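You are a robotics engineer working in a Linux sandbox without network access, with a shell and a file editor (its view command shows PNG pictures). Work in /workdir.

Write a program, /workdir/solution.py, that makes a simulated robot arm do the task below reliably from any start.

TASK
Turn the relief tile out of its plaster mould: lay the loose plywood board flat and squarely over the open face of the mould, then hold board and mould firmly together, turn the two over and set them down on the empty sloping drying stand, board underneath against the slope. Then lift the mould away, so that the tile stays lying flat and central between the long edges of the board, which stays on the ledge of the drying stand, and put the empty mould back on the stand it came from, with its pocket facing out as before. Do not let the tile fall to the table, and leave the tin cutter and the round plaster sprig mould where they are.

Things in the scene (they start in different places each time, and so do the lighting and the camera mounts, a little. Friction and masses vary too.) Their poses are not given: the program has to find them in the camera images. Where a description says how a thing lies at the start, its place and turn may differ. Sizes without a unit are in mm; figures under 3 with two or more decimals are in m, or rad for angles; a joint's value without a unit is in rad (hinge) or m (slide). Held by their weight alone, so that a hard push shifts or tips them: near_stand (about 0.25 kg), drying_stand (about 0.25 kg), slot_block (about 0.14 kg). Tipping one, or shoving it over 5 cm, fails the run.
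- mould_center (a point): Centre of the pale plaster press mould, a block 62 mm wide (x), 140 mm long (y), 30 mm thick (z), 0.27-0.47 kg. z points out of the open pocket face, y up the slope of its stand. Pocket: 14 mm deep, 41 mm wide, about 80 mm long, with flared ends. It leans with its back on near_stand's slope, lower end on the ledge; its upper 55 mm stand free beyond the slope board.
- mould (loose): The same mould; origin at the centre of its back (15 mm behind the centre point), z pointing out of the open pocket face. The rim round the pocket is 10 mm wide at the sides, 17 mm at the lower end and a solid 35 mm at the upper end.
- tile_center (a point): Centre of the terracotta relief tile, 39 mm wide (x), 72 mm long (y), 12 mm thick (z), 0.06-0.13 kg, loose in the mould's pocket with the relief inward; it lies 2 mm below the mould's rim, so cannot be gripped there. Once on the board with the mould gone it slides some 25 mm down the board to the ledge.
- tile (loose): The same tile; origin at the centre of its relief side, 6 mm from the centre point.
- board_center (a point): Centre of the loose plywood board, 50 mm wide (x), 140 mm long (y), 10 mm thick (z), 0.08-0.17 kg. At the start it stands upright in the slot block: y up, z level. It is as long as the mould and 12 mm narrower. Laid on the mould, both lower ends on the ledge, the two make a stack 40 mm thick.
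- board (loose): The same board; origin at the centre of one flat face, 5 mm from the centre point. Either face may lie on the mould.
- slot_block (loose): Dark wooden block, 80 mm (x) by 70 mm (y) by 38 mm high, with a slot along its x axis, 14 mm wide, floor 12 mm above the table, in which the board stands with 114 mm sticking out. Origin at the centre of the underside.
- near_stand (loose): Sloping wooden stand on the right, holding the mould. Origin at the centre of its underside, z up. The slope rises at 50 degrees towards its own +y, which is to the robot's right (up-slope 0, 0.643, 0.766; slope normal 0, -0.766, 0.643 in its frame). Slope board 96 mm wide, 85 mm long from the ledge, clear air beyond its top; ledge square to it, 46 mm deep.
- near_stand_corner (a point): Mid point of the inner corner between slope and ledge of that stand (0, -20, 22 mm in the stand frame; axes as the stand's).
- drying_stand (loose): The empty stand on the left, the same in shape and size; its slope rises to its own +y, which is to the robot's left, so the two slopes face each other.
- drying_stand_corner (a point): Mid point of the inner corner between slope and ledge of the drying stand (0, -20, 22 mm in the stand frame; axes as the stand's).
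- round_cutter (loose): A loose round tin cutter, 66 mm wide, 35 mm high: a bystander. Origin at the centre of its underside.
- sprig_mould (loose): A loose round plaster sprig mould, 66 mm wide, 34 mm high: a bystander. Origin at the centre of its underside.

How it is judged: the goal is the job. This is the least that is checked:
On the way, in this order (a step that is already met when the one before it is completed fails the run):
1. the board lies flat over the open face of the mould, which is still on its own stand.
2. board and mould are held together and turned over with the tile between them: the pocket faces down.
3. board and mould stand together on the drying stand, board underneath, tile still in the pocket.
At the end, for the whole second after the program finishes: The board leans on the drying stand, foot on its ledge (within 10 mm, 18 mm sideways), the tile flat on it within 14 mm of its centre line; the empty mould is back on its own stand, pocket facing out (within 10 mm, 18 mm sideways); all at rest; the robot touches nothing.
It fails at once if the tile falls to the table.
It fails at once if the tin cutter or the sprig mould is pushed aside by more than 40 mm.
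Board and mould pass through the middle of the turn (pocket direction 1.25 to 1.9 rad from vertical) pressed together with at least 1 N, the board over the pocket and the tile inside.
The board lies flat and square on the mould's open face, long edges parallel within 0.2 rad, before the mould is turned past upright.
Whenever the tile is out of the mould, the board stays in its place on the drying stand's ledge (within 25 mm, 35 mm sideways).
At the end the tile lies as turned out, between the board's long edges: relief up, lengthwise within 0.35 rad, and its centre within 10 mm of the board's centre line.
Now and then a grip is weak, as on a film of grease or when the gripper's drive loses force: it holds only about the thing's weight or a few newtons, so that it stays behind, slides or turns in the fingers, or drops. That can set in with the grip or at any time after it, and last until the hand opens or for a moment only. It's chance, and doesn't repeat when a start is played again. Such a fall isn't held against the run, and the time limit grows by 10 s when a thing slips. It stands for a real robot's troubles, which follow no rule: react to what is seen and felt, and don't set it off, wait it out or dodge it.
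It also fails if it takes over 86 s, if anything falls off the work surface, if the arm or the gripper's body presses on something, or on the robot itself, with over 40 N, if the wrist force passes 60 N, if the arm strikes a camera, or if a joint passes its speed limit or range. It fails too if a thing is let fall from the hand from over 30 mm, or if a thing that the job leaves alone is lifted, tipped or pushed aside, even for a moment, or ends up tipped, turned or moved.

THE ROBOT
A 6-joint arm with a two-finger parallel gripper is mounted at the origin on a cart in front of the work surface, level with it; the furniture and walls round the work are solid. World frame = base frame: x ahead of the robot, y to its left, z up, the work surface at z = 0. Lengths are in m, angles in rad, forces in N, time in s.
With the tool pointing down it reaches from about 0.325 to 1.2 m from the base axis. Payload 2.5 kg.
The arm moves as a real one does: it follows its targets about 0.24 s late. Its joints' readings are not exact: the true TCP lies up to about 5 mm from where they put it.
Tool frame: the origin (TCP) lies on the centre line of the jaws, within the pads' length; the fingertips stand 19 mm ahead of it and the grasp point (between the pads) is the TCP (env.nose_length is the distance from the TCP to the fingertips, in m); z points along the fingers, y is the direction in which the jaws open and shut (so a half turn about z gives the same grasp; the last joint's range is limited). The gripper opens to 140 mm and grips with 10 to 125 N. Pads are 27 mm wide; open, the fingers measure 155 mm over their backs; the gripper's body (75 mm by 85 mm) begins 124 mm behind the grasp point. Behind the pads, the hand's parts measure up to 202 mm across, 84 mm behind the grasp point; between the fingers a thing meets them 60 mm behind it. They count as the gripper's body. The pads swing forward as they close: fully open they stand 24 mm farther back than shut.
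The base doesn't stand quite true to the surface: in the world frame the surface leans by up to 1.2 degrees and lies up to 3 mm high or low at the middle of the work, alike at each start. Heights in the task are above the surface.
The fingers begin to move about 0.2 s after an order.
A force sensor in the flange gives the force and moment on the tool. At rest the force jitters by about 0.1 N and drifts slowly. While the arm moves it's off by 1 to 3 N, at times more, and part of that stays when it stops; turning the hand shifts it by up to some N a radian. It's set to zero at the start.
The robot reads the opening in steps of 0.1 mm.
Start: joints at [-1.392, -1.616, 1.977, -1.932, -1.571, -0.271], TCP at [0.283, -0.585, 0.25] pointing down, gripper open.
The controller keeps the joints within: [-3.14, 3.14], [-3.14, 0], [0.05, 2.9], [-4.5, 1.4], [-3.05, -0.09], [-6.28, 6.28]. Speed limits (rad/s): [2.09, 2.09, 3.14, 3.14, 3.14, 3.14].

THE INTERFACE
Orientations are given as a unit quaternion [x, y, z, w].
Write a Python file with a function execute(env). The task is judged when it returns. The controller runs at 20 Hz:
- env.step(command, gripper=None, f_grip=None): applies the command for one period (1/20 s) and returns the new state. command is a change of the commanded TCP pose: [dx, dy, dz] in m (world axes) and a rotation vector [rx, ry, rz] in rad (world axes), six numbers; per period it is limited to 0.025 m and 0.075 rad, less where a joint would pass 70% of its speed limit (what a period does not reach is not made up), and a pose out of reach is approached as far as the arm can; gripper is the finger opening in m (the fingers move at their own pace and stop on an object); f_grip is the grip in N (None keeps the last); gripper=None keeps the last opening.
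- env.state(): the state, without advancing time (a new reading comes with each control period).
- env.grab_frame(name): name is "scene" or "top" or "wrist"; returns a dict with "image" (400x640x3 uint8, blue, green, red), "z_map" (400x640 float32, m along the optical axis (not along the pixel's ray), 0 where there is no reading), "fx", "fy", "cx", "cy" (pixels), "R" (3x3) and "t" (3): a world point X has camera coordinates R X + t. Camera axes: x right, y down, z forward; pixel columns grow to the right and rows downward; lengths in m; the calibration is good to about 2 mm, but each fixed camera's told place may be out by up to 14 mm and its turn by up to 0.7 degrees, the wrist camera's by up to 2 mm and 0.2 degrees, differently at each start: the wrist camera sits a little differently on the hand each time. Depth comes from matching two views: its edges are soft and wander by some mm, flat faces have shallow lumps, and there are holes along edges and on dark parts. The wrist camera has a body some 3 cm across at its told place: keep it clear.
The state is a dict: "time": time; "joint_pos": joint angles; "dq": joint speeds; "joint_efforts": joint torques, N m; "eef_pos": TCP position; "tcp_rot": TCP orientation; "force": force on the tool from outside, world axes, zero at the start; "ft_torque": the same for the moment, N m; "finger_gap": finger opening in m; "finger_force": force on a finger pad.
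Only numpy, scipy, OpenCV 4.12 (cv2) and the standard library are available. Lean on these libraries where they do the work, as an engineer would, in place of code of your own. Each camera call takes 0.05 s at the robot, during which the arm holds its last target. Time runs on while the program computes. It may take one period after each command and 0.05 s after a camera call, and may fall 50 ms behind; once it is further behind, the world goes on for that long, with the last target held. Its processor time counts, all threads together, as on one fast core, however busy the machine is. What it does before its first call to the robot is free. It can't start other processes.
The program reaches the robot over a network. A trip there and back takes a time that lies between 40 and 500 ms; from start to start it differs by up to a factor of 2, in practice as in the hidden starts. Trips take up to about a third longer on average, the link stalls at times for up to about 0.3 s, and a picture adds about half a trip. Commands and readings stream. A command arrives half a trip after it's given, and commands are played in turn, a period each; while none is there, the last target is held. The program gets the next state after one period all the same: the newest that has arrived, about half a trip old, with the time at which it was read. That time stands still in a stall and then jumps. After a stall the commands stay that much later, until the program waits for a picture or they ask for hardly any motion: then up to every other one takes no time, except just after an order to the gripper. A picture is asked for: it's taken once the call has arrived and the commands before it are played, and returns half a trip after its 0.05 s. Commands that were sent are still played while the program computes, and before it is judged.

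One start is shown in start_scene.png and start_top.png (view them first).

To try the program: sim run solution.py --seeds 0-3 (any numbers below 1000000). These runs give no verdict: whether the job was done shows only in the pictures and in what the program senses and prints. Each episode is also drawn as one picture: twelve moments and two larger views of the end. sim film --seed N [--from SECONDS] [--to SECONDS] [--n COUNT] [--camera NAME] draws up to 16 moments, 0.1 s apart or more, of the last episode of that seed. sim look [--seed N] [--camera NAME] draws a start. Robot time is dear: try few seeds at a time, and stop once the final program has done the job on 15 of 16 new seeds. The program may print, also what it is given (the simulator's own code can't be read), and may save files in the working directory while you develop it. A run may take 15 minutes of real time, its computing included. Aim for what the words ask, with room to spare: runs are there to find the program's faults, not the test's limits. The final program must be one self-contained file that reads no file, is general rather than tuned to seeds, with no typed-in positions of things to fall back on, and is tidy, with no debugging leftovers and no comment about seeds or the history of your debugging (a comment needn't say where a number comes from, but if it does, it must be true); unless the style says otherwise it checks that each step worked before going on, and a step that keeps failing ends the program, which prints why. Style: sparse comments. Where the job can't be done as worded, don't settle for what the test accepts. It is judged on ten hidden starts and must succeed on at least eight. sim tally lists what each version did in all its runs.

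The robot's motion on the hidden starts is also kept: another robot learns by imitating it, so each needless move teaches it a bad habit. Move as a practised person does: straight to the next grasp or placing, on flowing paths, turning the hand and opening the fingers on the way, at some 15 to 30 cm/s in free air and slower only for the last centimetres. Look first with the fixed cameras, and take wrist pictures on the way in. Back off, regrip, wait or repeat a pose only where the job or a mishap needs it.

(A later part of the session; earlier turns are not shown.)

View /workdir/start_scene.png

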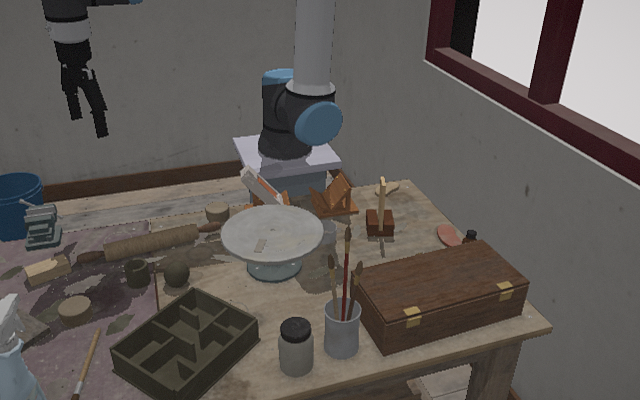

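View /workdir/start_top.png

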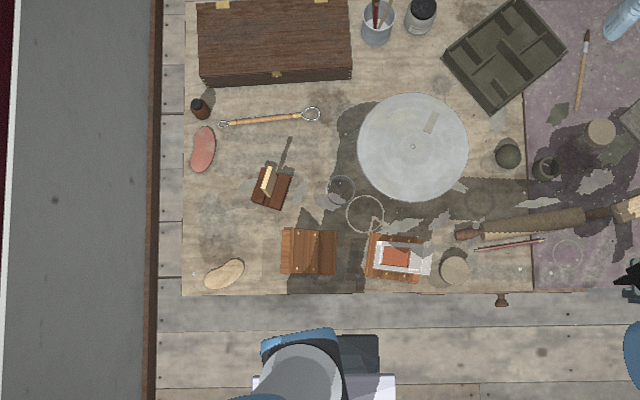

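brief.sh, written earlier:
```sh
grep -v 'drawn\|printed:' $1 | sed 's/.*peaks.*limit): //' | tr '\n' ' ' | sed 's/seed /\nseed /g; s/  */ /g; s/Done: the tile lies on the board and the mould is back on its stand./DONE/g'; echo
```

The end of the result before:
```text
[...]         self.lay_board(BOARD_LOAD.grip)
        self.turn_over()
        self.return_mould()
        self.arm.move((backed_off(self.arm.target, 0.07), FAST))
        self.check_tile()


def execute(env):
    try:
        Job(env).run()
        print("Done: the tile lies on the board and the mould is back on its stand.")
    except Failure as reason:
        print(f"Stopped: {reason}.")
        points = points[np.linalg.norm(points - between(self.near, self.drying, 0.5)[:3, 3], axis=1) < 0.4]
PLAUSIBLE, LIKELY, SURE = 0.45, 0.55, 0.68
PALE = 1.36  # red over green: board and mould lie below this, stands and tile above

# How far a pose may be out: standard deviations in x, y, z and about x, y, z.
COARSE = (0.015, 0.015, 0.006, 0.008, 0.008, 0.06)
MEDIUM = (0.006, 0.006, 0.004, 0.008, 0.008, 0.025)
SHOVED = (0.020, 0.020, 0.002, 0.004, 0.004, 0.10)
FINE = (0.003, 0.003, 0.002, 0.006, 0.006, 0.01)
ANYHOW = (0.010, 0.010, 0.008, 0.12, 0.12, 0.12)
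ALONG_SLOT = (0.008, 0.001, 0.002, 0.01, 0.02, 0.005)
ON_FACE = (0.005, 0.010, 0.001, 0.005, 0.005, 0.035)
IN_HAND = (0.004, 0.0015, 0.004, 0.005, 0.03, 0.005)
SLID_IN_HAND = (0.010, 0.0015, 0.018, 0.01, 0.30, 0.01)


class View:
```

```bash
cd /workdir && ls && wc -l p1.py p2.py p3.py && cat p3.py && cat brief.sh
```

```bash
cd /workdir && cat p2.py
```

```bash
cd /workdir && cat p1.py; sim tally
```

```text
a.png
b.png
brief.sh
cap.py
cap2.py
cap3.py
cap4.py
data
dbg.py
dev.py
dropb.pkl
dropm.pkl
dropm2.pkl
ends.py
f_a.py
f_a.txt
f_b.py
f_b.txt
f_c.py
f_c.txt
f_x.py
fr.sh
g.py
hook.py
knock.pkl
mk.sh
out.txt
p1.py
p2.py
p3.py
pics
rel.py
replay.py
show.py
sm.py
solution.py
start_scene.png
start_top.png
stay.pkl
t1.py
t2.py
t3.py
t4.py
t5.py
t6.py
t7.py
t8.py
t9.py
tops
tops.txt
tr.py
v.py
v2.py
v3.py
v4.py
w.png
  487 p1.py
  101 p2.py
  479 p3.py
 1067 total


# -------------------------------------------------------------------- task

TRIES = 4
OPEN = 0.096
TOUCH = 10.0
SLIDE_ROOM = 0.028
MAX_TILT = 1.38
EDGEWISE = pose(r=np.array([[0, 1, 0], [0, 0, -1], [-1, 0, 0]]))
FACEWISE = pose(r=np.array([[-1, 0, 0], [0, 0, -1], [0, -1, 0]]))
ON_MOULD = shift(z=MOULD_T)
FLIPPED = shift(z=STACK_T) @ turn(y=np.pi)


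class Load(NamedTuple):
    name: str
    solid: Solid
    model: Model
    width: float
    force: float
    grip: np.ndarray
    put_back: float  # lifted less than this, it goes back for a new grip when the grip weakens


# The pads stop short of the board's lower face, so that they clear the mould's rim.
BOARD_LOAD = Load("board", BOARD, BOARD, BOARD_W, 40, shift(0, 0.108, 0.016) @ EDGEWISE, 0.020)
STACK_LOAD = Load("stack", STACK, MOULD, STACK_T, 80, shift(0, 0.114, 0.021) @ FACEWISE, 0.060)
MOULD_LOAD = Load("mould", MOULD, MOULD, MOULD_W, 60, shift(0, 0.114, 0.014) @ EDGEWISE, 0.008)


def tilt(tool):
    return np.arccos(np.clip(-tool[2, 2], -1, 1))


def centred(model, T):
    return T @ shift(*model.middle)


def nudged(T, seat, y, z, lean=0.0):
    """T moved up the slope of a seat, out from it, and leant away from it."""
    return seat @ shift(0, y, z) @ turn(x=lean) @ inv(seat) @ T


def draw_out(T, length):
    """Lifting legs: lengthwise for a thing that stands or leans, otherwise upwards."""
    way = unit(T[:3, 1] + 0.35 * UP) if T[2, 1] > 0.6 else UP
    return [(shift(*(length * way)) @ T, NEAR)]


def backed_off(tool, length):
    """The tool withdrawn as steeply as its fingers can slide past what is between them."""
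    return shift(*(length * unit(UP - tool[2, 1] * tool[:3, 1]))) @ tool


def edge_grips(load):
    """Grips across the width, with the hand swung ever further from the usual one."""
    yield load.grip, 0.0
    margin = 0.0025 if load is BOARD_LOAD else 0.008
    swings = [(90, 0.070), (90, 0.100), (90, 0.045), (65, 0.085), (65, 0.115), (40, 0.090),
              (40, 0.120), (20, 0.115), (115, 0.070)]
    if load is MOULD_LOAD:
        swings += [(-25, 0.120), (-38, 0.120)]
    for (degrees, y), side in itertools.product(swings, (0, np.pi)):
        G = shift(y=y) @ turn(x=np.radians(degrees)) @ EDGEWISE @ turn(z=side)
        z = apply(G, pads(load.width).corners)[:, 2]
        dz = margin - z.min() if degrees > 0 else MOULD_T - margin - z.max()
        yield shift(z=dz) @ G, 1.0 + 8 * abs(y - LENGTH / 2) + 0.3 * abs(degrees - 90) / 25


class Job:
    def __init__(self, env):
        self.env = env
        self.arm = Arm(env)
        self.survey = survey = Survey(env.grab_frame("top"))
        self.near, self.drying, self.board, self.block = survey.layout()
        self.top_error = pose()
        self.clutter = survey.standing(survey.view.cloud(without=[
            (MOULD, self.near), (STAND, self.near), (STAND, self.drying), (BOARD, self.board)]))
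        self.correct(shift(z=-survey.plane @ (*self.board[:2, 3], 1)))

    def correct(self, error):
        self.near, self.drying, self.board, self.block = (
            error @ T for T in (self.near, self.drying, self.board, self.block))
        self.mould = self.near
        self.top_error = error @ self.top_error
        self.clutter = apply(error, self.clutter)

    def floor(self):
        return self.near[2, 3] - CORNER_HEIGHT

    def obstacles(self, load):
        points = [self.clutter, apply(self.near, STAND.points), apply(self.drying, STAND.points)]
        if load is BOARD_LOAD:
            points.append(apply(self.mould, MOULD.points))
        if load is MOULD_LOAD:
            points += [apply(self.drying, BOARD.points),
                       apply(self.drying @ shift(z=BOARD_T), TILE.points)]
        return np.vstack(points)

    # Seeing

    def see_goal(self, view, load):
        """Update the place where the load goes; false if it is not confirmed."""
        T = self.drying if load is STACK_LOAD else self.near
        T = view.identify(LOADED_STAND if load is BOARD_LOAD else STAND,
                          [(T, level(T), spread) for spread in (MEDIUM, SHOVED, COARSE)],
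                          bar=0.25, enough=LIKELY)
        if T is None:
            return False
        if load is STACK_LOAD:
            self.drying = T
        else:
            self.near = T
        if load is BOARD_LOAD:
            self.mould = view.fit(MOULD, T, T, FINE, 200)
        return True

    def goal(self, load):
        if load is STACK_LOAD:
            return self.drying, self.drying @ FLIPPED
        if load is MOULD_LOAD:
            return self.near, self.near
        return self.mould, self.mould @ ON_MOULD

    @staticmethod
    def see_held(view, load, held):
        """The load's pose in the tool frame."""
        T = view.identify(load.model, [(view.tool @ held, view.tool, spread)
                                       for spread in (IN_HAND, SLID_IN_HAND)], enough=1)
        if T is None:
            return held
        if load is STACK_LOAD:
            board = view.fit(BOARD, T @ ON_MOULD, centred(BOARD, T @ ON_MOULD), ON_FACE)
            T = T @ shift(y=min(0.0, (inv(T) @ board)[1, 3]))
        return inv(view.tool) @ T

    def fixtures(self, model):
        """The (solid, pose) pairs that a loose board or mould cannot be inside."""
        return [(STAND, self.near), (STAND, self.drying)] + [(MOULD, self.mould)] * (model is BOARD)

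    def see_loose(self, view, model, places, spread, **limits):
        def possible(T):
            points = apply(T, model.points[::10])
            sunk = sum(solid.hits(at, points, -0.002) for solid, at in self.fixtures(model))
            sunk += np.count_nonzero(points[:, 2] < self.floor() - 0.006)
            share, redness = view.appearance(model, T)
            expected = any(within(T, place, (0.006, 0.008, 0.005), 0.06) for place in places)
            return sunk < 0.12 * len(points) and redness < PALE and share > (0.08 if expected else 0.35)

        guesses = [(T, centred(model, T), spread) for T in places]
        return view.identify(model, guesses, possible=possible, **limits)

    def see_near(self, view, model, *places):
        T = self.see_loose(view, model, places, FINE, bar=LIKELY, enough=LIKELY)
        return self.see_loose(view, model, places, ANYHOW) if T is None else T

    @staticmethod
    def see_shoved(view, stand):
        guesses = [(about(stand[:3, 3], turn(z=a)) @ stand, level(stand), SHOVED)
                   for a in (0, -0.25, 0.25, -0.5, 0.5)]
        seen = view.identify(STAND, guesses, enough=LIKELY)
        return stand if seen is None else seen

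    def see_fallen(self, view, load, model):
        points = view.cloud(3, beyond=0.24)
        points = points[np.linalg.norm(points - between(self.near, self.drying, 0.5)[:3, 3], axis=1) < 0.4]
        points = points[over(fit_plane(points, self.floor())[0], points) > 0.005]
        for solid, T in self.fixtures(model):
            points = points[~solid.contains(apply(inv(T), points), 0.004)]
        points = points[cKDTree(self.obstacles(load)).query(points, distance_upper_bound=0.005)[0] > 1]
        if len(points) < 50:
            return None
        return self.see_loose(view, model, view.proposals(model, points), ANYHOW, bar=SURE, enough=1)

    def locate(self, view, load, *places):
        """Find the load at one of the places, or else wherever it has fallen."""
        model = EMPTY_MOULD if load is MOULD_LOAD else load.model
        middle = between(self.near, self.drying, 0.5)[:3, 3]
        for lookout in (middle - (0.04, 0, 0), middle + (0.09, 0, 0), None):
            T = self.see_near(view, model, *places)
            if T is None and load is not STACK_LOAD:
                T = self.see_fallen(view, load, model)
            if T is not None:
                return T
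            if lookout is not None:
                self.travel(pose((*lookout[:2], 0.27), (np.pi, 0, 0)), gap=0.140)
                view = self.arm.look()
                self.near, self.drying = (self.see_shoved(view, T) for T in (self.near, self.drying))
        raise Failure(f"the {load.name} has fallen where it cannot be made out")

    # Moving

    def travel(self, tool, gap):
        """Take the empty hand clear of whatever it is round, and over to a pose."""
        start, legs = self.arm.target, []
        if distance(start, tool) > 0.07 or angle(start, tool) > 0.6:
            if start[2, 3] < 0.17:
                start = backed_off(start, 0.05)
                legs.append((start, FAST))
            legs += [(at_least(between(start, tool, f), 0.19), FAST) for f in (0.2, 0.8)]
        self.arm.move(*legs, (tool, FAST), gap=gap)

    def arc(self, load, start, end):
        """Legs of the lowest arc that carries the load clear of everything."""
        points = self.obstacles(load)
        reach = distance(start, end) / 2 + 0.17
        points = points[np.linalg.norm(points - between(start, end, 0.5)[:3, 3], axis=1) < reach]
        points = points[::1 + len(points) // 5000]
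        low, high, _ = load.solid.boxes[0]
        swept = Solid((low - 0.012 - (0, SLIDE_ROOM, 0), high + 0.012))
        for T in (start, end):
            points = points[~swept.contains(apply(inv(T), points), 0.004)]
        best = None
        for height in (start[2, 3] + end[2, 3]) / 2 + np.arange(0.015, 0.13, 0.015):
            keys = [start, *(at_least(between(start, end, f), height - sag)
                             for f, sag in ((0.12, 0.012), (0.5, 0), (0.88, 0.012))), end]
            hits = sum(swept.hits(between(A, B, f), points)
                       for A, B in zip(keys, keys[1:]) for f in (0.0, 0.33, 0.67))
            if best is None or hits < best[0]:
                best = hits, keys[1:]
            if not hits:
                break
        return [(T, FAST) for T in best[1]]

    def hover(self, load):
        seat, goal = self.goal(load)
        return nudged(goal, seat, 0.032, 0.042, lean=0.2)

    def transfer(self, load, source, grip, lift):
        """Grip the load, carry it over and set it down. After a mishap it ends
        early and returns false."""
        arm, held = self.arm, inv(grip)
        gripped_at = arm.target

        def weak_at_start():
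            return arm.weak() and distance(arm.tool(), gripped_at) < load.put_back

        arc = self.arc(load, lift[-1][0], self.hover(load))
        try:
            if not arm.close(load.width, load.force):
                print(f"No firm grip on the {load.name}.")
                return False
            if not arm.move(*lift, *arc, held=held, stop=weak_at_start):
                print(f"The grip on the {load.name} has weakened.")
                held = self.see_held(arm.look(), load, held)
                if distance(arm.target @ held, source) < load.put_back:
                    self.lower(held, (raised(source, 0.002), 2 * SLOW))
                    return False
                arm.move(lift[-1], *arc, held=held)
            self.set_down(load, held)
            return True
        except Lost:
            if arm.target[2, 3] < arm.tool()[2, 3] - 0.002:
                arm.halt(rise=0.015)
            print(f"The {load.name} has slipped out of the fingers.")
            return False

    def lower(self, held, *legs):
        """Bring the load down; returns "arrived", "touched" (early) or "weakened"."""
        arm = self.arm
        before, firm = arm.state["force"][2], not arm.weak()

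        def touching():
            return arm.state["force"][2] - before > TOUCH

        if arm.move(*legs, held=held, stop=lambda: touching() or (firm and arm.weak())):
            arm.step()
            return "arrived"
        outcome = "touched" if touching() else "weakened"
        arm.halt()
        return "arrived" if distance(arm.target @ held, legs[-1][0]) < 0.004 else outcome

    def landing(self, load, held):
        """Where the load is let go: just over its goal, or foot first and leaning
        out if a slip has put the hand in the way."""
        seat, goal = self.goal(load)
        under = apply(seat, (MOULD if load is BOARD_LOAD else STAND).points)
        for lean in np.arange(0, 0.5, 0.02):
            end = nudged(goal, seat, 0.0015, 0.001) @ turn(x=lean * np.sign(goal[:3, 0] @ seat[:3, 0]))
            tool = end @ inv(held)
            if not pads(load.width).hits(tool, under) and tilt(tool) < MAX_TILT:
                break
        return end

    def set_down(self, load, held):
        arm, hovering = self.arm, True
        for _ in range(TRIES):
            view = arm.look()
            held = self.see_held(view, load, held)
            if hovering and not self.see_goal(view, load):
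                print("The stand is not where it was.")
                arm.move((nudged(arm.target, self.goal(load)[0], 0.0, 0.030), NEAR))
                continue
            end = self.landing(load, held)
            legs = [(end, SLOW)]
            if distance(arm.target @ held, end) > 0.012:
                legs.insert(0, (nudged(end, self.goal(load)[0], 0.008, 0.008), NEAR))
            outcome = self.lower(held, *legs)
            if outcome == "arrived":
                return
            hovering = outcome == "touched"
            if hovering:
                print(f"The {load.name} touched early.")
                arm.move((self.hover(load), NEAR), held=held)
            else:
                print(f"The grip on the {load.name} has weakened on the way down.")
        raise Failure(f"the {load.name} cannot be set down on its stand")

    def let_go(self):
        self.arm.open(OPEN)
        return self.arm.look()

    def choose_grip(self, load, T):
        """A free grip on the load as it lies now that also suits its goal."""
        view = self.arm.look()
        others = self.obstacles(load)
        seen = np.vstack([others, view.cloud(3, [(load.solid, T)], beyond=0.24)])
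        seen = seen[np.linalg.norm(seen - T[:3, 3], axis=1) < 0.5]
        flips = [turn(), turn(z=np.pi)]
        if load is BOARD_LOAD:
            flips += [turn(x=np.pi), turn(y=np.pi)]
        options = []
        for (grip, cost), flip in itertools.product(edge_grips(load), flips):
            lying = T @ about(load.model.middle, flip)
            pick, place = lying @ grip, self.goal(load)[1] @ grip
            cost += 0.2 * (angle(self.arm.target, pick) + angle(pick, place)) + tilt(pick)
            if load is MOULD_LOAD and flip is not flips[0] and T[2, 2] > -0.9:
                cost += 5
            if tilt(pick) < 1.0 and tilt(place) < MAX_TILT and \
                    min(np.hypot(*apply(P, WRIST)[:2]) for P in (pick, place)) > 0.36:
                options.append((cost, lying, grip))
        fingers, body = pads(load.width + 0.020), hand_body(load.width + 0.020)
        for _, lying, grip in sorted(options, key=lambda option: option[0]):
            pick, place = lying @ grip, self.goal(load)[1] @ grip
            if all(fingers.hits(P, points, -0.0005) + body.hits(P, points, 0.006) < 4
                   and apply(P, body.corners)[:, 2].min() > self.floor() + 0.008
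                   for P, points in ((pick, seen), (backed_off(pick, 0.035), seen), (place, others))):
                return lying, grip
        raise Failure(f"the {load.name} lies where the hand cannot take it")

    def approach(self, load, T, usual_grip=False):
        """Bring the hand round a load that has to be taken again; returns pose and grip."""
        arm = self.arm
        if within(arm.target, T @ load.grip, (0.02, 0.012, 0.05), 0.3):
            arm.move((T @ load.grip, NEAR))
            return T, load.grip
        for _ in range(TRIES):
            T, grip = (T, load.grip) if usual_grip else self.choose_grip(load, T)
            self.travel(backed_off(T @ grip, 0.07), gap=load.width + 0.020)
            view = arm.look()
            if load is MOULD_LOAD and T[2, 2] > 0.5:
                end_for_end = T @ about(MOULD.middle, turn(z=np.pi))
                seen = self.see_loose(view, EMPTY_MOULD, (T, end_for_end), ANYHOW, enough=1)
            else:
                seen = self.see_near(view, load.model, T)
            if seen is not None and within(seen, T, (0.015, 0.020, 0.010), 0.2):
                arm.move((backed_off(seen @ grip, 0.055), NEAR),
                         (backed_off(seen @ grip, 0.012), NEAR), (seen @ grip, 2 * SLOW))
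                return seen, grip
            T = self.locate(view, load, T) if seen is None else seen
        raise Failure(f"the {load.name} cannot be made out well enough to take it")

    # The steps

    def reach_board(self):
        arm, grip = self.arm, BOARD_LOAD.grip
        guess = self.board
        for _ in range(TRIES):
            arm.move((raised(guess @ shift(z=-0.035) @ grip, 0.095), FAST), gap=0.085)
            view = arm.look()
            aimed, guess = guess, upright_board(view.cloud(), guess, self.floor())
            board = view.identify(BOARD, [(guess, level(guess), spread) for spread in (MEDIUM, COARSE)])
            if board is not None and angle(board, aimed) < 0.6:
                break
        else:
            raise Failure("the wrist camera does not see the board in its slot")
        block = view.identify(BLOCK, [(board, board, ALONG_SLOT)])
        seen, told = (board, self.board) if block is None else (block, self.block)
        self.correct(shift(*(seen - told)[:3, 3]))
        self.board = board
        arm.move((raised(board @ grip, 0.055), FAST), (raised(board @ grip, 0.025), FAST),
                 (board @ grip, NEAR))

    def reach_stack(self, load):
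        """Change to the next grip. Fingers that are still round the stack's free
        end just centre on it and twist."""
        arm, tool = self.arm, self.mould @ load.grip
        if distance(arm.target, tool) < 0.045 and arm.target[:3, 2] @ tool[:3, 2] > 0.96:
            centring = pose(tool[:3, 3], between(arm.target, tool, 0.25)[:3, :3])
            arm.move((centring, NEAR), (tool, NEAR))
        else:
            self.mould, _ = self.approach(load, self.mould, usual_grip=True)

    def lay_board(self, grip):
        """Lay the gripped board on the mould and bring the hand round the two."""
        for _ in range(TRIES):
            self.transfer(BOARD_LOAD, self.board, grip, draw_out(self.board, 0.050))
            view = self.let_go()
            mould = self.see_near(view, MOULD, self.mould)
            self.mould = self.mould if mould is None else mould
            self.board = self.locate(view, BOARD_LOAD, self.mould @ ON_MOULD, self.board)
            if within(self.board, self.mould @ ON_MOULD, (0.005, 0.008, 0.004), 0.06):
                self.reach_stack(STACK_LOAD)
                return
            self.board, grip = self.approach(BOARD_LOAD, self.board)
        raise Failure("the board will not lie squarely on the mould")

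    def turn_over(self):
        for _ in range(TRIES):
            carried = self.transfer(STACK_LOAD, self.mould, STACK_LOAD.grip, draw_out(self.mould, 0.040))
            view = self.let_go()
            self.mould = self.locate(view, STACK_LOAD, self.drying @ FLIPPED, self.mould)
            covering = self.mould @ ON_MOULD
            board = self.see_near(view, BOARD, covering)
            if board is None:
                board = covering if carried else self.locate(view, BOARD_LOAD, covering)
            self.board = board
            together = within(board, covering, (0.012, 0.020, 0.008), 0.15)
            if together and within(self.mould, self.drying @ FLIPPED, (0.012, 0.006, 0.005), 0.1):
                self.reach_stack(MOULD_LOAD)
                return
            if together:
                self.mould, _ = self.approach(STACK_LOAD, self.mould, usual_grip=True)
            elif within(self.mould, self.near, (0.020, 0.008, 0.008), 0.15):
                self.board, grip = self.approach(BOARD_LOAD, board)
                self.lay_board(grip)
            else:
                raise Failure("board and mould have come apart")
        raise Failure("the stack will not stand on the drying stand")

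    def on_board(self):
        return within(self.mould, self.drying @ FLIPPED, (0.02, 0.02, 0.02), 0.3)

    def unmould(self):
        """Legs that centre the mould on the board and lift it squarely off. Any
        drift up the slope would carry the tile along on the pocket's end wall."""
        start = self.mould @ shift(x=np.clip((inv(self.mould) @ self.board)[0, 3], -0.012, 0.012))
        return [(start @ shift(0, 0.004, -0.002), SLOW), (start @ shift(0, 0.002, -0.026), SLOW),
                (start @ shift(0, 0.002, -0.048), 2 * SLOW)]

    def return_mould(self):
        grip = MOULD_LOAD.grip
        for _ in range(TRIES):
            lift = self.unmould() if self.on_board() else draw_out(self.mould, 0.040)
            self.transfer(MOULD_LOAD, self.mould, grip, lift)
            self.mould = self.locate(self.let_go(), MOULD_LOAD, self.near, self.mould)
            if within(self.mould, self.near, (0.010, 0.005, 0.005), 0.1):
                return
            self.mould, grip = self.approach(MOULD_LOAD, self.mould, usual_grip=self.on_board())
        raise Failure("the mould will not go back on its stand")

    def check_tile(self):
        view = View(self.env.grab_frame("top"))
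        seat = inv(self.top_error) @ self.drying
        seat = view.fit(STAND, seat, level(seat), MEDIUM, noise=0.002)
        board = view.fit(BOARD, seat, seat, (0.006, 0.003, 0.001, 0.005, 0.005, 0.03), noise=0.002)
        T = board @ shift(z=BOARD_T)
        tile = view.fit(TILE, T, T, (0.008, 0.005, 0.001, 0.005, 0.005, 0.08), noise=0.002)
        if not within(board, seat, (0.018, 0.010, 0.010), 0.2):
            raise Failure("the board has left its place on the drying stand")
        if not within(tile, T, (0.010, 0.030, 0.006), 0.3) or view.appearance(TILE, tile)[1] < PALE:
            raise Failure("the tile does not lie centrally on the board")

    def run(self):
        self.reach_board()
        self.lay_board(BOARD_LOAD.grip)
        self.turn_over()
        self.return_mould()
        self.arm.move((backed_off(self.arm.target, 0.07), FAST))
        self.check_tile()


def execute(env):
    try:
        Job(env).run()
        print("Done: the tile lies on the board and the mould is back on its stand.")
    except Failure as reason:
        print(f"Stopped: {reason}.")
grep -v 'drawn\|printed:' $1 | sed 's/.*peaks.*limit): //' | tr '\n' ' ' | sed 's/seed /\nseed /g; s/  */ /g; s/Done: the tile lies on the board and the mould is back on its stand./DONE/g'; echo
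```

```text


# ------------------------------------------------------------------ motion

FAST, NEAR, SLOW = 0.28, 0.12, 0.03
TURN_RATE = 1.1
WRIST_SPEED = 0.40
WRIST = (0, 0, -0.34)
BLEND = np.hanning(10)[1:-1] / np.hanning(10).sum()


class Lost(Exception):
    """The fingers have shut on nothing."""


class Arm:
    def __init__(self, env):
        self.env = env
        self.state = env.state()
        self.target = self.tool()
        self.camera = inv(self.target) @ View(env.grab_frame("wrist")).camera
        self.held_width = None
        self.grip_force = 0.0

    def tool(self):
        return pose(self.state["eef_pos"], Rotation.from_quat(self.state["tcp_rot"]).as_matrix())

    def step(self, T=None, gap=None, force=None):
        T = self.target if T is None else T
        command = np.r_[T[:3, 3] - self.target[:3, 3], rotvec(T @ inv(self.target))]
        self.state = self.env.step(command, gripper=gap, f_grip=force)
        self.target = T
        if self.held_width and self.state["finger_gap"] < self.held_width - 0.006:
            self.held_width = None
            raise Lost

    def move(self, *legs, held=pose(), gap=None, stop=lambda: False):
        """Blended path through (pose, speed) legs of the frame `held` in the tool.
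        False if it was cut short by `stop`."""
        keys, times = [self.target @ held], [0.0]
        for T, speed in legs:
            wrist = apply(T @ inv(held), WRIST) - apply(keys[-1] @ inv(held), WRIST)
            times.append(times[-1] + max(distance(T, keys[-1]) / speed,
                                         np.linalg.norm(wrist) / WRIST_SPEED,
                                         angle(keys[-1], T) / TURN_RATE, 0.01))
            keys.append(T)
        keys, pad = np.array(keys), len(BLEND) // 2
        t = np.clip(np.arange(1 - pad, np.ceil(times[-1] / DT) + pad + 1) * DT, 0, times[-1])
        p = np.column_stack([np.interp(t, times, keys[:, k, 3]) for k in range(3)])
        q = Slerp(times, Rotation.from_matrix(keys[:, :3, :3]))(t).as_quat()
        q[1:] *= np.cumprod(np.sign((q[1:] * q[:-1]).sum(1)))[:, None]
        p, q = (convolve1d(a, BLEND, axis=0, mode="nearest") for a in (p, q))
        for position, R in zip(p, Rotation.from_quat(q).as_matrix()):
            self.step(pose(position, R) @ inv(held), gap)
            gap = None
            if stop():
                return False
        return True

    def halt(self, rise=0.0):
        """Take back the part of a descent that the arm has not followed yet."""
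        here = raised(self.tool(), rise)
        while (left := max(distance(self.target, here) / 0.018, angle(self.target, here) / 0.06)) > 1:
            self.step(between(self.target, here, 1 / left))
        self.step(here)

    def weak(self):
        return self.state["finger_force"] < 0.6 * self.grip_force

    def close(self, width, force):
        """Grip; true if the fingers press firmly on something of that width."""
        self.grip_force = force
        self.step(gap=0.0, force=force)
        readings = []
        for _ in range(40):
            self.step()
            readings.append((self.state["time"], self.state["finger_gap"]))
            now, gap = readings[-1]
            earlier = [g for t, g in readings if t <= now - 0.09]
            if gap < width - 0.006:
                return False
            if gap < width + 0.006 and earlier and abs(earlier[-1] - gap) < 0.0004:
                self.held_width = width
                return not self.weak()
        return False

    def open(self, gap):
        self.held_width = None
        wanted = min(self.state["finger_gap"] + 0.015, gap - 0.002)
        self.step(gap=gap)
        for _ in range(60):
            if self.state["finger_gap"] >= wanted:
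                return
            self.step()
        raise Failure("the fingers do not open")

    def look(self):
        view = View(self.env.grab_frame("wrist"))
        view.tool = view.camera @ inv(self.camera)
        self.state = self.env.state()
        return view
```

```text
"""Turn a relief tile out of its mould onto a board on the drying stand.

Board, mould and stand share one frame convention: origin at the middle of the
lower back edge, x across, y up the length, z out of the face.
"""
import itertools
from typing import NamedTuple

import cv2
import numpy as np
from scipy.ndimage import convolve1d
from scipy.spatial import cKDTree
from scipy.spatial.transform import Rotation, Slerp

cv2.setNumThreads(1)

DT = 0.05
UP = np.array([0.0, 0.0, 1.0])
SLOPE = np.radians(50)
LENGTH = 0.140
MOULD_W, MOULD_T = 0.062, 0.030
BOARD_W, BOARD_T = 0.050, 0.010
TILE_W, TILE_L, TILE_T = 0.039, 0.072, 0.012
STACK_T = MOULD_T + BOARD_T
CORNER_HEIGHT = 0.022
SLOT_FLOOR = 0.012


class Failure(Exception):
    pass


# ---------------------------------------------------------------- geometry

def pose(p=(0, 0, 0), r=(0, 0, 0)):
    T = np.eye(4)
    T[:3, :3] = r if np.ndim(r) == 2 else Rotation.from_rotvec(r).as_matrix()
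    T[:3, 3] = p
    return T


def shift(x=0.0, y=0.0, z=0.0):
    return pose((x, y, z))


def turn(x=0.0, y=0.0, z=0.0):
    return pose(r=(x, y, z))


def inv(T):
    return pose(-T[:3, :3].T @ T[:3, 3], T[:3, :3].T)


def apply(T, points):
    return np.asarray(points) @ T[:3, :3].T + T[:3, 3]


def unit(v):
    return v / np.linalg.norm(v, axis=-1, keepdims=True)


def rotvec(T):
    return Rotation.from_matrix(T[:3, :3]).as_rotvec()


def angle(A, B):
    return np.linalg.norm(rotvec(inv(A) @ B))


def level(T):
    """Upright frame at T's origin, with T's heading."""
    return pose(T[:3, 3], (0, 0, np.arctan2(T[1, 0], T[0, 0])))


def distance(A, B):
    return np.linalg.norm(A[:3, 3] - B[:3, 3])


def raised(T, dz):
    return shift(z=dz) @ T


def at_least(T, z):
    return raised(T, max(0.0, z - T[2, 3]))


def between(A, B, f):
    R = Rotation.from_rotvec(f * rotvec(B @ inv(A))).as_matrix()
    return pose(A[:3, 3] + f * (B[:3, 3] - A[:3, 3]), R @ A[:3, :3])


def about(point, motion):
    return shift(*point) @ motion @ inv(shift(*point))


def within(T, goal, limits, max_angle):
    return (abs((inv(goal) @ T)[:3, 3]) < limits).all() and angle(T, goal) < max_angle


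def twists(xi):
    T = np.tile(np.eye(4), (len(xi), 1, 1))
    T[:, :3, :3] = Rotation.from_rotvec(xi[:, 3:]).as_matrix()
    T[:, :3, 3] = xi[:, :3]
    return T


# ------------------------------------------------------------------ models

class Solid:
    """A union of boxes, each (low, high) or (low, high, pose)."""

    def __init__(self, *boxes):
        self.boxes = [(np.array(b[0]), np.array(b[1]), b[2] if len(b) > 2 else pose())
                      for b in boxes]
        self.corners = np.vstack([apply(T, list(itertools.product(*zip(lo, hi))))
                                  for lo, hi, T in self.boxes])

    def contains(self, points, margin=0.0):
        inside = np.zeros(len(points), bool)
        for lo, hi, T in self.boxes:
            q = apply(inv(T), points)
            inside |= ((q > lo - margin) & (q < hi + margin)).all(1)
        return inside

    def hits(self, T, points, margin=0.0):
        return np.count_nonzero(self.contains(apply(inv(T), points), margin))


class Model(Solid):
    """A solid with samples of its faces (point, normal) and of its edges
    (point, direction, two normals)."""

    def __init__(self, *boxes, omit=None, pitch=0.005):
        super().__init__(*boxes)
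        faces, edges = [], []
        for lo, hi, T in self.boxes:
            axes = T[:3, :3].T
            ticks = [np.linspace(a + 0.003, b - 0.003, max(2, round((b - a) / pitch)))
                     for a, b in zip(lo, hi)]
            for i in range(3):
                for sign, bound in ((-1, lo), (1, hi)):
                    grid = [[bound[k]] if k == i else ticks[k] for k in range(3)]
                    faces.append(self._samples(grid, T, sign * axes[i]))
                j, k = (i + 1) % 3, (i + 2) % 3
                for (sj, bj), (sk, bk) in itertools.product(((-1, lo), (1, hi)), repeat=2):
                    grid = [ticks[a] if a == i else [(bj if a == j else bk)[a]] for a in range(3)]
                    edges.append(self._samples(grid, T, axes[i], sj * axes[j], sk * axes[k]))
        faces, edges = np.vstack(faces), np.vstack(edges)
        faces = faces[~self.contains(faces[:, 0] + 0.001 * faces[:, 1])]
        for a, b in ((1, 1), (1, -1), (-1, 1)):
            edges = edges[~self.contains(edges[:, 0] + 0.0005 * (a * edges[:, 2] + b * edges[:, 3]))]
        if omit is not None:
            faces = faces[~omit.contains(faces[:, 0])]
        self.faces = np.random.default_rng(0).permutation(faces)
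        self.edges = edges
        self.points = np.vstack([faces[:, 0], edges[:, 0]])
        self.middle = (self.corners.min(0) + self.corners.max(0)) / 2

    @staticmethod
    def _samples(grid, T, *vectors):
        p = apply(T, list(itertools.product(*grid)))
        return np.stack([p] + [np.broadcast_to(v, p.shape) for v in vectors], 1)


def slab(width, z0, z1, y0=0.0, y1=LENGTH, x=0.0):
    return (x - width / 2, y0, z0), (x + width / 2, y1, z1)


def pads(gap):
    return Solid(*(((-0.0135, y, -0.050), (0.0135, y + 0.008, 0.017))
                   for y in (gap / 2, -gap / 2 - 0.008)))


def hand_body(gap):
    """Knuckles, gripper body, camera and wrist."""
    return Solid(((-0.019, -gap / 2 - 0.032, -0.125), (0.019, gap / 2 + 0.032, -0.055)),
                 ((-0.038, -0.043, -0.240), (0.038, 0.043, -0.124)),
                 ((0.038, -0.020, -0.225), (0.090, 0.020, -0.185)),
                 ((-0.065, -0.065, -0.410), (0.065, 0.065, -0.240)))


STAND_BOXES = (slab(0.096, -0.008, 0, -0.008, 0.085), slab(0.096, 0, 0.046, -0.008, 0),
               (*slab(0.096, -CORNER_HEIGHT, -0.012, -0.034, 0.083), turn(x=-SLOPE)))
BLOCK_BOXES = (slab(0.080, -0.030, -0.002, -SLOT_FLOOR, 0.026),
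               slab(0.080, 0.012, 0.040, -SLOT_FLOOR, 0.026))
STAND = Model(*STAND_BOXES)
BLOCK = Model(*BLOCK_BOXES)
BOARD = Model(slab(BOARD_W, 0, BOARD_T), pitch=0.003)
TILE = Model(slab(TILE_W, 0, TILE_T, 0, TILE_L), pitch=0.003)
MOULD = Model(slab(MOULD_W, 0, MOULD_T), pitch=0.004,
              omit=Solid(slab(0.047, 0.016, 0.031, 0.014, 0.108)))
EMPTY_MOULD = Model(slab(MOULD_W, 0, 0.016),
                    slab(0.042, 0.016, MOULD_T, 0, 0.019), slab(0.042, 0.016, MOULD_T, 0.103),
                    slab(0.010, 0.016, MOULD_T, x=-0.026), slab(0.010, 0.016, MOULD_T, x=0.026),
                    pitch=0.004)
STACK = Solid(slab(MOULD_W, 0, STACK_T))
LOADED_STAND = Model(*STAND_BOXES, slab(MOULD_W, 0, MOULD_T))
LOADED_BLOCK = Model(*BLOCK_BOXES, slab(BOARD_W, 0, BOARD_T))


# -------------------------------------------------------------- perception

PLAUSIBLE, LIKELY, SURE = 0.45, 0.55, 0.68
PALE = 1.36  # red over green: board and mould lie below this, stands and tile above

# How far a pose may be out: standard deviations in x, y, z and about x, y, z.
COARSE = (0.015, 0.015, 0.006, 0.008, 0.008, 0.06)
MEDIUM = (0.006, 0.006, 0.004, 0.008, 0.008, 0.025)
SHOVED = (0.020, 0.020, 0.002, 0.004, 0.004, 0.10)
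FINE = (0.003, 0.003, 0.002, 0.006, 0.006, 0.01)
ANYHOW = (0.010, 0.010, 0.008, 0.12, 0.12, 0.12)
ALONG_SLOT = (0.008, 0.001, 0.002, 0.01, 0.02, 0.005)
ON_FACE = (0.005, 0.010, 0.001, 0.005, 0.005, 0.035)
IN_HAND = (0.004, 0.0015, 0.004, 0.005, 0.03, 0.005)
SLID_IN_HAND = (0.010, 0.0015, 0.018, 0.01, 0.30, 0.01)


class View:
    """One picture, and the fitting of models to its depth and colour edges."""

    def __init__(self, frame):
        self.image = frame["image"]
        self.depth = cv2.medianBlur(frame["z_map"], 3)
        self.focal = np.array([frame["fx"], frame["fy"]])
        self.centre = np.array([frame["cx"], frame["cy"]])
        self.from_world = pose(frame["t"], frame["R"])
        self.camera = inv(self.from_world)
        self.eye = self.camera[:3, 3]
        self.nearest = cv2.erode(np.where(self.depth > 0, self.depth, np.float32(9)), np.ones((5, 5)))

    def cloud(self, step=2, without=(), beyond=0.0):
        """World points, leaving out what lies in line with the (solid, pose) pairs."""
        keep = (self.depth > beyond).astype(np.uint8)
        for solid, T in without:
            uv = self.pixels(apply(self.from_world @ T, solid.corners))
            hull = cv2.convexHull(np.rint(uv).astype(np.int32))
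            cv2.fillConvexPoly(keep, hull, 0)
            cv2.polylines(keep, [hull], True, 0, 8)
        v, u = np.mgrid[0:self.depth.shape[0]:step, 0:self.depth.shape[1]:step]
        z = self.depth[::step, ::step]
        rays = np.dstack([(np.dstack([u, v]) - self.centre) / self.focal, np.ones_like(z)])
        return apply(self.camera, (rays * z[..., None])[keep[::step, ::step] > 0])

    def pixels(self, c):
        return c[..., :2] / c[..., 2:] * self.focal + self.centre

    def read(self, layer, x, y, z):
        """Values under camera-frame points; 0 outside the picture."""
        u = (x / z * float(self.focal[0]) + float(self.centre[0] + 0.5)).astype(np.int32)
        v = (y / z * float(self.focal[1]) + float(self.centre[1] + 0.5)).astype(np.int32)
        rows, cols = layer.shape
        inside = (u > 0) & (u < cols) & (v > 0) & (v < rows)
        return layer.take((v * cols + u) * inside) * inside

    def residuals(self, samples, poses):
        """Per pose and sample: height of the seen surface over the face, depth
        beyond it, and weight (0 where the face is turned away or has no reading)."""
        C = (self.from_world @ poses).astype(np.float32)
        p, n = samples.astype(np.float32).transpose(1, 2, 0)
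        x, y, z = (C[:, k, :3] @ p + C[:, k, 3:] for k in range(3))
        eye = -np.einsum("nij,ni->nj", C[:, :3, :3], C[:, :3, 3])
        facing = (eye @ n - (p * n).sum(0)) / z
        seen = self.read(self.depth, x, y, z)
        beyond = seen - z
        return -beyond * facing, beyond, np.clip(2 * facing - 0.15, 0, 1) * (seen > 0)

    def facing(self, model, T, count):
        eye = apply(inv(T), self.eye)
        front = (unit(eye - model.faces[:, 0]) * model.faces[:, 1]).sum(1) > -0.1
        return model.faces[front][:count]

    def scores(self, samples, poses, tol):
        height, beyond, weight = self.residuals(samples, poses)
        miss = np.maximum(abs(height), abs(beyond) / 3) / tol
        match = 1 / (1 + miss ** 2)
        return (weight * (match - (1 - match) * np.where(beyond > 0, 1, np.float32(0.1)))).mean(1)

    def quality(self, model, T, tol=0.003):
        """0 to 1: how well depth and colour edges confirm the model's unhidden part."""
        height, beyond, weight = self.residuals(self.facing(model, T, 1500), T[None])
        match = (abs(height) < tol) & (abs(beyond) < 4 * tol)
        surface = (weight * match).sum() / ((weight * (match | (beyond > 0))).sum() + 5)
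        p, _, offset, weight = self.edge_offsets(model, T, 3, slack=0.1)
        pixel = np.linalg.norm(p - self.eye, axis=1) / self.focal[0]
        return surface * ((abs(offset) < 1.7 * pixel) & (weight > 0.1)).sum() / (len(p) + 5)

    def appearance(self, model, T):
        """Share of the model's outline area that is in sight, and its red over green."""
        samples = self.facing(model, T, 600)
        points = apply(T, samples[:, 0])
        area = np.clip((unit(self.eye - points) * (samples[:, 1] @ T[:3, :3].T)).sum(1), 0, 1)
        _, beyond, weight = self.residuals(samples, T[None])
        seen = (abs(beyond[0]) < 0.008) & (weight[0] > 0)
        if not seen.any():
            return 0.0, 1.0
        c = apply(self.from_world, points[seen]).T
        red, green = (self.read(self.image[..., k], *c) + 1.0 for k in (2, 1))
        return area[seen].sum() / area.sum(), np.percentile(red / green, 65)

    def search(self, model, T, frame, spread, tol=0.003, count=400):
        """Cross-entropy search round T; spread is (x, y, z, rx, ry, rz) in frame."""
        rng = np.random.default_rng(0)
        samples = self.facing(model, T, 250)
        local, spread = inv(frame) @ T, np.array(spread)
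        best, sigma = np.zeros(6), spread
        for widen in (3, 2, 1.5, 1):
            xi = best + rng.normal(size=(count, 6)) * sigma
            xi[0] = best
            score = self.scores(samples, frame @ twists(xi) @ local, tol * widen)
            score -= 0.002 * np.square(xi / spread).sum(1)
            elite = xi[np.argsort(-score)[:count // 25]]
            best, sigma = elite[0], elite.std(0) + 0.08 * spread
        return frame @ pose(best[:3], best[3:]) @ local

    def edge_offsets(self, model, T, reach, slack=0.022):
        """Visible edge samples, their sideways directions and the way to the colour edge."""
        p = apply(T, model.edges[:, 0])
        along, side_a, side_b = (model.edges[:, 1:] @ T[:3, :3].T).transpose(1, 0, 2)
        ray = unit(p - self.eye)
        c = apply(self.from_world, p)
        front = np.minimum((side_a * ray).sum(1), (side_b * ray).sum(1)) < -0.1
        keep = front & (self.read(self.nearest, *c.T) > c[:, 2] - 0.012)
        if not keep.any():
            return p[keep], p[keep], np.zeros(0), np.zeros(0)
        p, across = p[keep], unit(np.cross(ray, along)[keep])
        pixel = c[keep, 2] / self.focal[0]
        steps = np.arange(-reach - 2, reach + 2.1, 0.5)
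        line = p[:, None] + (pixel[:, None] * steps)[..., None] * across[:, None]
        line = apply(self.from_world, line)
        uv = self.pixels(line).astype(np.float32)
        colour = cv2.remap(self.image, uv, None, cv2.INTER_LINEAR,
                           borderMode=cv2.BORDER_REPLICATE).astype(float)
        contrast = np.linalg.norm(colour[:, 4:] - colour[:, :-4], axis=2)
        steps = steps[2:-2]
        x, y, z = line[:, 3:-3].transpose(2, 0, 1)
        at_depth = self.read(self.nearest, x, y, z) < z * (1 + slack) + 0.001
        peak = contrast[:, 1:-1]
        peak = peak * (peak >= contrast[:, 2:]) * (peak > contrast[:, :-2]) * at_depth
        k = 1 + np.argmax(np.sqrt(peak) / (1 + (steps[1:-1] / reach) ** 2), 1)
        rows = np.arange(len(k))
        weight = np.clip((peak[rows, k - 1] - 6) / 20, 0, 1)
        return p, across, steps[k] * pixel, weight

    def refine(self, model, T, frame, spread, prior=None, noise=0.001):
        """Robust Gauss-Newton fit, held to the prior where the picture says little."""
        local = inv(frame) @ (T if prior is None else prior)
        start = inv(frame) @ T @ inv(local)
        xi = np.r_[start[:3, 3], rotvec(start)]
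        stiffness = np.diag(1 / np.square(spread))
        samples = self.facing(model, T, 2000)
        for scale, reach in ((4, 8), (4, 7), (3, 6), (2, 4), (2, 4), (1.5, 3), (1.5, 3), (1.2, 3)):
            height, beyond, weight = (a[0] for a in self.residuals(samples, T[None]))
            weight = weight * (abs(beyond) < 12 * noise * scale)
            p, d, r, w = self.edge_offsets(model, T, reach)
            p = np.vstack([apply(T, samples[:, 0]), p])
            d = np.vstack([samples[:, 1] @ T[:3, :3].T, d]) @ frame[:3, :3]
            r = np.r_[height, r]
            w = np.r_[0.1 * weight, 0.4 * w] / noise ** 2 / (1 + (r / (noise * scale)) ** 2) ** 2
            J = np.hstack([d, np.cross(apply(inv(frame), p) - xi[:3], d)])
            xi += np.linalg.solve(J.T * w @ J + stiffness, J.T @ (w * r) - stiffness @ xi)
            T = frame @ pose(xi[:3], xi[3:]) @ local
        return T

    def fit(self, model, T, frame, spread, count=400, noise=0.001):
        start = self.search(model, T, frame, spread, 3 * noise, count)
        return self.refine(model, start, frame, spread, T, noise)

    def identify(self, model, guesses, bar=PLAUSIBLE, enough=SURE, possible=lambda T: True):
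        """Best confirmed fit from (pose, frame, spread) guesses, or None."""
        best = None
        for T, frame, spread in guesses:
            T = self.fit(model, T, frame, spread, 1200 if max(spread) > 0.04 else 400)
            quality = self.quality(model, T)
            if quality > bar and possible(T):
                best, bar = T, quality
            if bar > enough:
                break
        return best

    def proposals(self, model, points):
        """Likeliest poses of a slab with a broad face centred on one of the points."""
        _, first = np.unique(np.rint(points / 0.012), axis=0, return_index=True)
        patches = points[cKDTree(points).query(points[first], 16)[1]]
        patches = patches - patches.mean(1, keepdims=True)
        extent, axes = np.linalg.eigh(patches.transpose(0, 2, 1) @ patches / 16)
        flat = (extent[:, 0] < 0.001 ** 2) & (extent[:, 2] < 0.007 ** 2) & (abs(axes[:, 2, 0]) > 0.3)
        normals = axes[flat, :, 0] * np.sign(axes[flat, 2:, 0])
        across = unit(np.cross((0, 1, 0), normals))
        spots = [pose(p, np.column_stack([x, np.cross(n, x), n]))
                 for p, x, n in zip(points[first][flat], across, normals)]
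        spots = np.array(spots[::1 + len(spots) // 300]).reshape(-1, 1, 4, 4)
        spins = np.array([turn(z=a) for a in np.arange(24) * np.pi / 12])
        around = model.faces[model.faces[:, 1, 2] == 0][:40].copy()
        around[:, 0] += 0.008 * around[:, 1]
        found = []
        for flip in (turn(), turn(y=np.pi)):
            upper = model.faces[model.faces[:, 1, 2] * flip[2, 2] > 0.5]
            centre = upper[np.argmin(np.linalg.norm((upper[:, 0] - model.middle)[:, :2], axis=1)), 0]
            poses = (spots @ spins).reshape(-1, 4, 4) @ flip @ shift(*-centre)
            proud = (self.residuals(around, poses)[1] > 0).mean(1)
            score = self.scores(upper[:80], poses, 0.003) + proud
            found += [poses[k] for k in np.argsort(-score)[:3] if proud[k] > 0.4]
        return found


def fit_plane(points, z):
    """The work surface as (slope x, slope y, height), starting from level z; also its points."""
    A, plane = np.c_[points[:, :2], np.ones(len(points))], np.array([0, 0, z])
    for tol in (0.02, 0.012, 0.007, 0.004):
        flat = abs(points[:, 2] - A @ plane) < tol
        plane = np.linalg.lstsq(A[flat][::5], points[flat, 2][::5], rcond=None)[0]
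    return plane, points[flat]


def over(plane, points):
    return points[..., 2] - points[..., :2] @ plane[:2] - plane[2]


def upright_board(points, T, floor):
    """The standing board's pose from the points of its top end, near pose T."""
    top = points[(points[:, 2] > floor + 0.115) & (points[:, 2] < floor + 0.170)
                 & (np.linalg.norm(points[:, :2] - T[:2, 3], axis=1) < 0.065)]
    top = top[top[:, 2] > np.percentile(top[:, 2], 90) - 0.015] if len(top) else top
    if len(top) < 8:
        return T
    along = np.linalg.eigh(np.cov(top[:, :2].T))[1][:, 1]
    heading = np.arctan(along[1] / along[0]) + np.pi
    return pose((*top[:, :2].mean(0), T[2, 3]), (0, 0, heading)) @ turn(x=np.pi / 2) \
        @ shift(z=-BOARD_T / 2)


class Survey:
    """The top camera's picture, with heights taken over the work surface."""

    def __init__(self, frame):
        self.view = View(frame)
        points = self.view.cloud()
        reach = np.hypot(points[:, 0], points[:, 1])
        points = points[(reach > 0.3) & (reach < 0.85) & (abs(points[:, 2] - 0.1) < 0.16)]
        self.plane, flat = fit_plane(points, np.percentile(points[:, 2], 35))
        table = np.zeros((100, 100), np.float32)
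        table[self.cells(flat)] = 1
        self.table = cv2.blur(table, (13, 13)) > 0.25
        self.points = self.standing(points)

    @staticmethod
    def cells(points):
        return tuple(np.clip((points[:, :2] + 1) / 0.02, 0, 99).astype(int).T)

    def standing(self, points):
        height = over(self.plane, points)
        return points[self.table[self.cells(points)] & (height > 0.010) & (height < 0.25)]

    def find(self, name, model, rest, anchor, band, headings, bar=0.15):
        """Best pose of a model that stands as `rest` on the table, trying its
        point `anchor` at every spot whose height lies in `band`."""
        height = over(self.plane, self.points)
        spots = self.points[(height > band[0]) & (height < band[1]), :2]
        spots = np.unique(np.rint(spots / 0.008), axis=0) * 0.008
        if not len(spots):
            raise Failure(f"the top camera does not see the {name}")
        rest = shift(*-apply(rest, anchor)[:2]) @ rest
        upward = model.faces[model.faces[:, 1] @ rest[2, :3] > -0.1]
        poses = twists(np.array([[x, y, self.plane @ (x, y, 1), 0, 0, heading]
                                 for x, y in spots for heading in headings])) @ rest
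        poses = poses[np.argsort(-self.view.scores(upward[:70], poses, 0.008))[:200]]
        T = poses[np.argmax(self.view.scores(upward[:600], poses, 0.005))]
        T = self.view.fit(model, T, level(T), (0.004, 0.004, 0.002, 0.004, 0.004, 0.08), 200, 0.002)
        if self.view.quality(model, T, 0.006) < bar:
            raise Failure(f"the top camera does not see the {name}")
        self.points = self.points[~model.contains(apply(inv(T), self.points), 0.020)]
        return T

    def layout(self):
        """Poses of the near stand, the drying stand, the board and its block."""
        seat, turns = shift(z=CORNER_HEIGHT) @ turn(x=SLOPE), np.linspace(-0.5, 0.5, 7)
        near = self.find("mould", LOADED_STAND, seat, (0, LENGTH, MOULD_T), (0.132, 0.165),
                         np.pi + turns)
        drying = self.find("drying stand", STAND, seat, (0, 0.080, 0), (0.072, 0.092), turns)
        slot = shift(z=SLOT_FLOOR) @ turn(x=np.pi / 2)
        top = (0, LENGTH, BOARD_T / 2), (0.120, 0.170)
        points = self.points
        rough = self.find("board", LOADED_BLOCK, slot, *top, np.pi + np.linspace(-1.4, 1.4, 8), bar=0)
        self.points = points[np.linalg.norm(points[:, :2] - rough[:2, 3], axis=1) < 0.065]
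        heading = rotvec(level(upright_board(self.view.cloud(1), rough, rough[2, 3] - SLOT_FLOOR)))[2]
        board = self.find("board", LOADED_BLOCK, slot, *top, heading + np.linspace(-0.2, 0.2, 5))
        return near, drying, board, self.view.fit(BLOCK, board, board, ALONG_SLOT, 200, 0.002)
versions 1-13: 47 runs
version 14, f_a.py: 1 runs, on seeds 11; peak wrist force 12 N, highest fall 4 mm, largest shift of a thing to be left alone 1 mm
version 15, f_c.py: 1 runs, on seeds 14; peak wrist force 25 N, highest fall 78 mm, largest shift of a thing to be left alone 0 mm
version 16, f_b.py: 1 runs, on seeds 12; peak wrist force 62 N, highest fall 30 mm, largest shift of a thing to be left alone 1 mm
version 17, f_c.py: 1 runs, on seeds 16; peak wrist force 22 N, highest fall 54 mm, largest shift of a thing to be left alone 0 mm
version 18, f_a.py: 1 runs, on seeds 15; peak wrist force 12 N, highest fall 4 mm, largest shift of a thing to be left alone 0 mm
version 19, f_b.py: 1 runs, on seeds 17; peak wrist force 61 N, highest fall 0 mm, largest shift of a thing to be left alone 0 mm
version 20, dev.py: 8 runs, on seeds 30-37; peak wrist force 13 N, highest fall 4 mm, largest shift of a thing to be left alone 0 mm
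version 21, f_c.py: 1 runs, on seeds 18; peak wrist force 40 N, highest fall 12 mm, largest shift of a thing to be left alone 0 mm
version 22, f_b.py: 1 runs, on seeds 20; peak wrist force 66 N, highest fall 94 mm, largest shift of a thing to be left alone 0 mm
version 23, f_a.py: 1 runs, on seeds 33; peak wrist force 10 N, highest fall 6 mm, largest shift of a thing to be left alone 0 mm
version 24, f_a.py: 1 runs, on seeds 20; peak wrist force 18 N, highest fall 20 mm, largest shift of a thing to be left alone 0 mm
version 25, f_b.py: 1 runs, on seeds 19; peak wrist force 26 N, highest fall 4 mm, largest shift of a thing to be left alone 0 mm
The program as it stands hasn't run.
```

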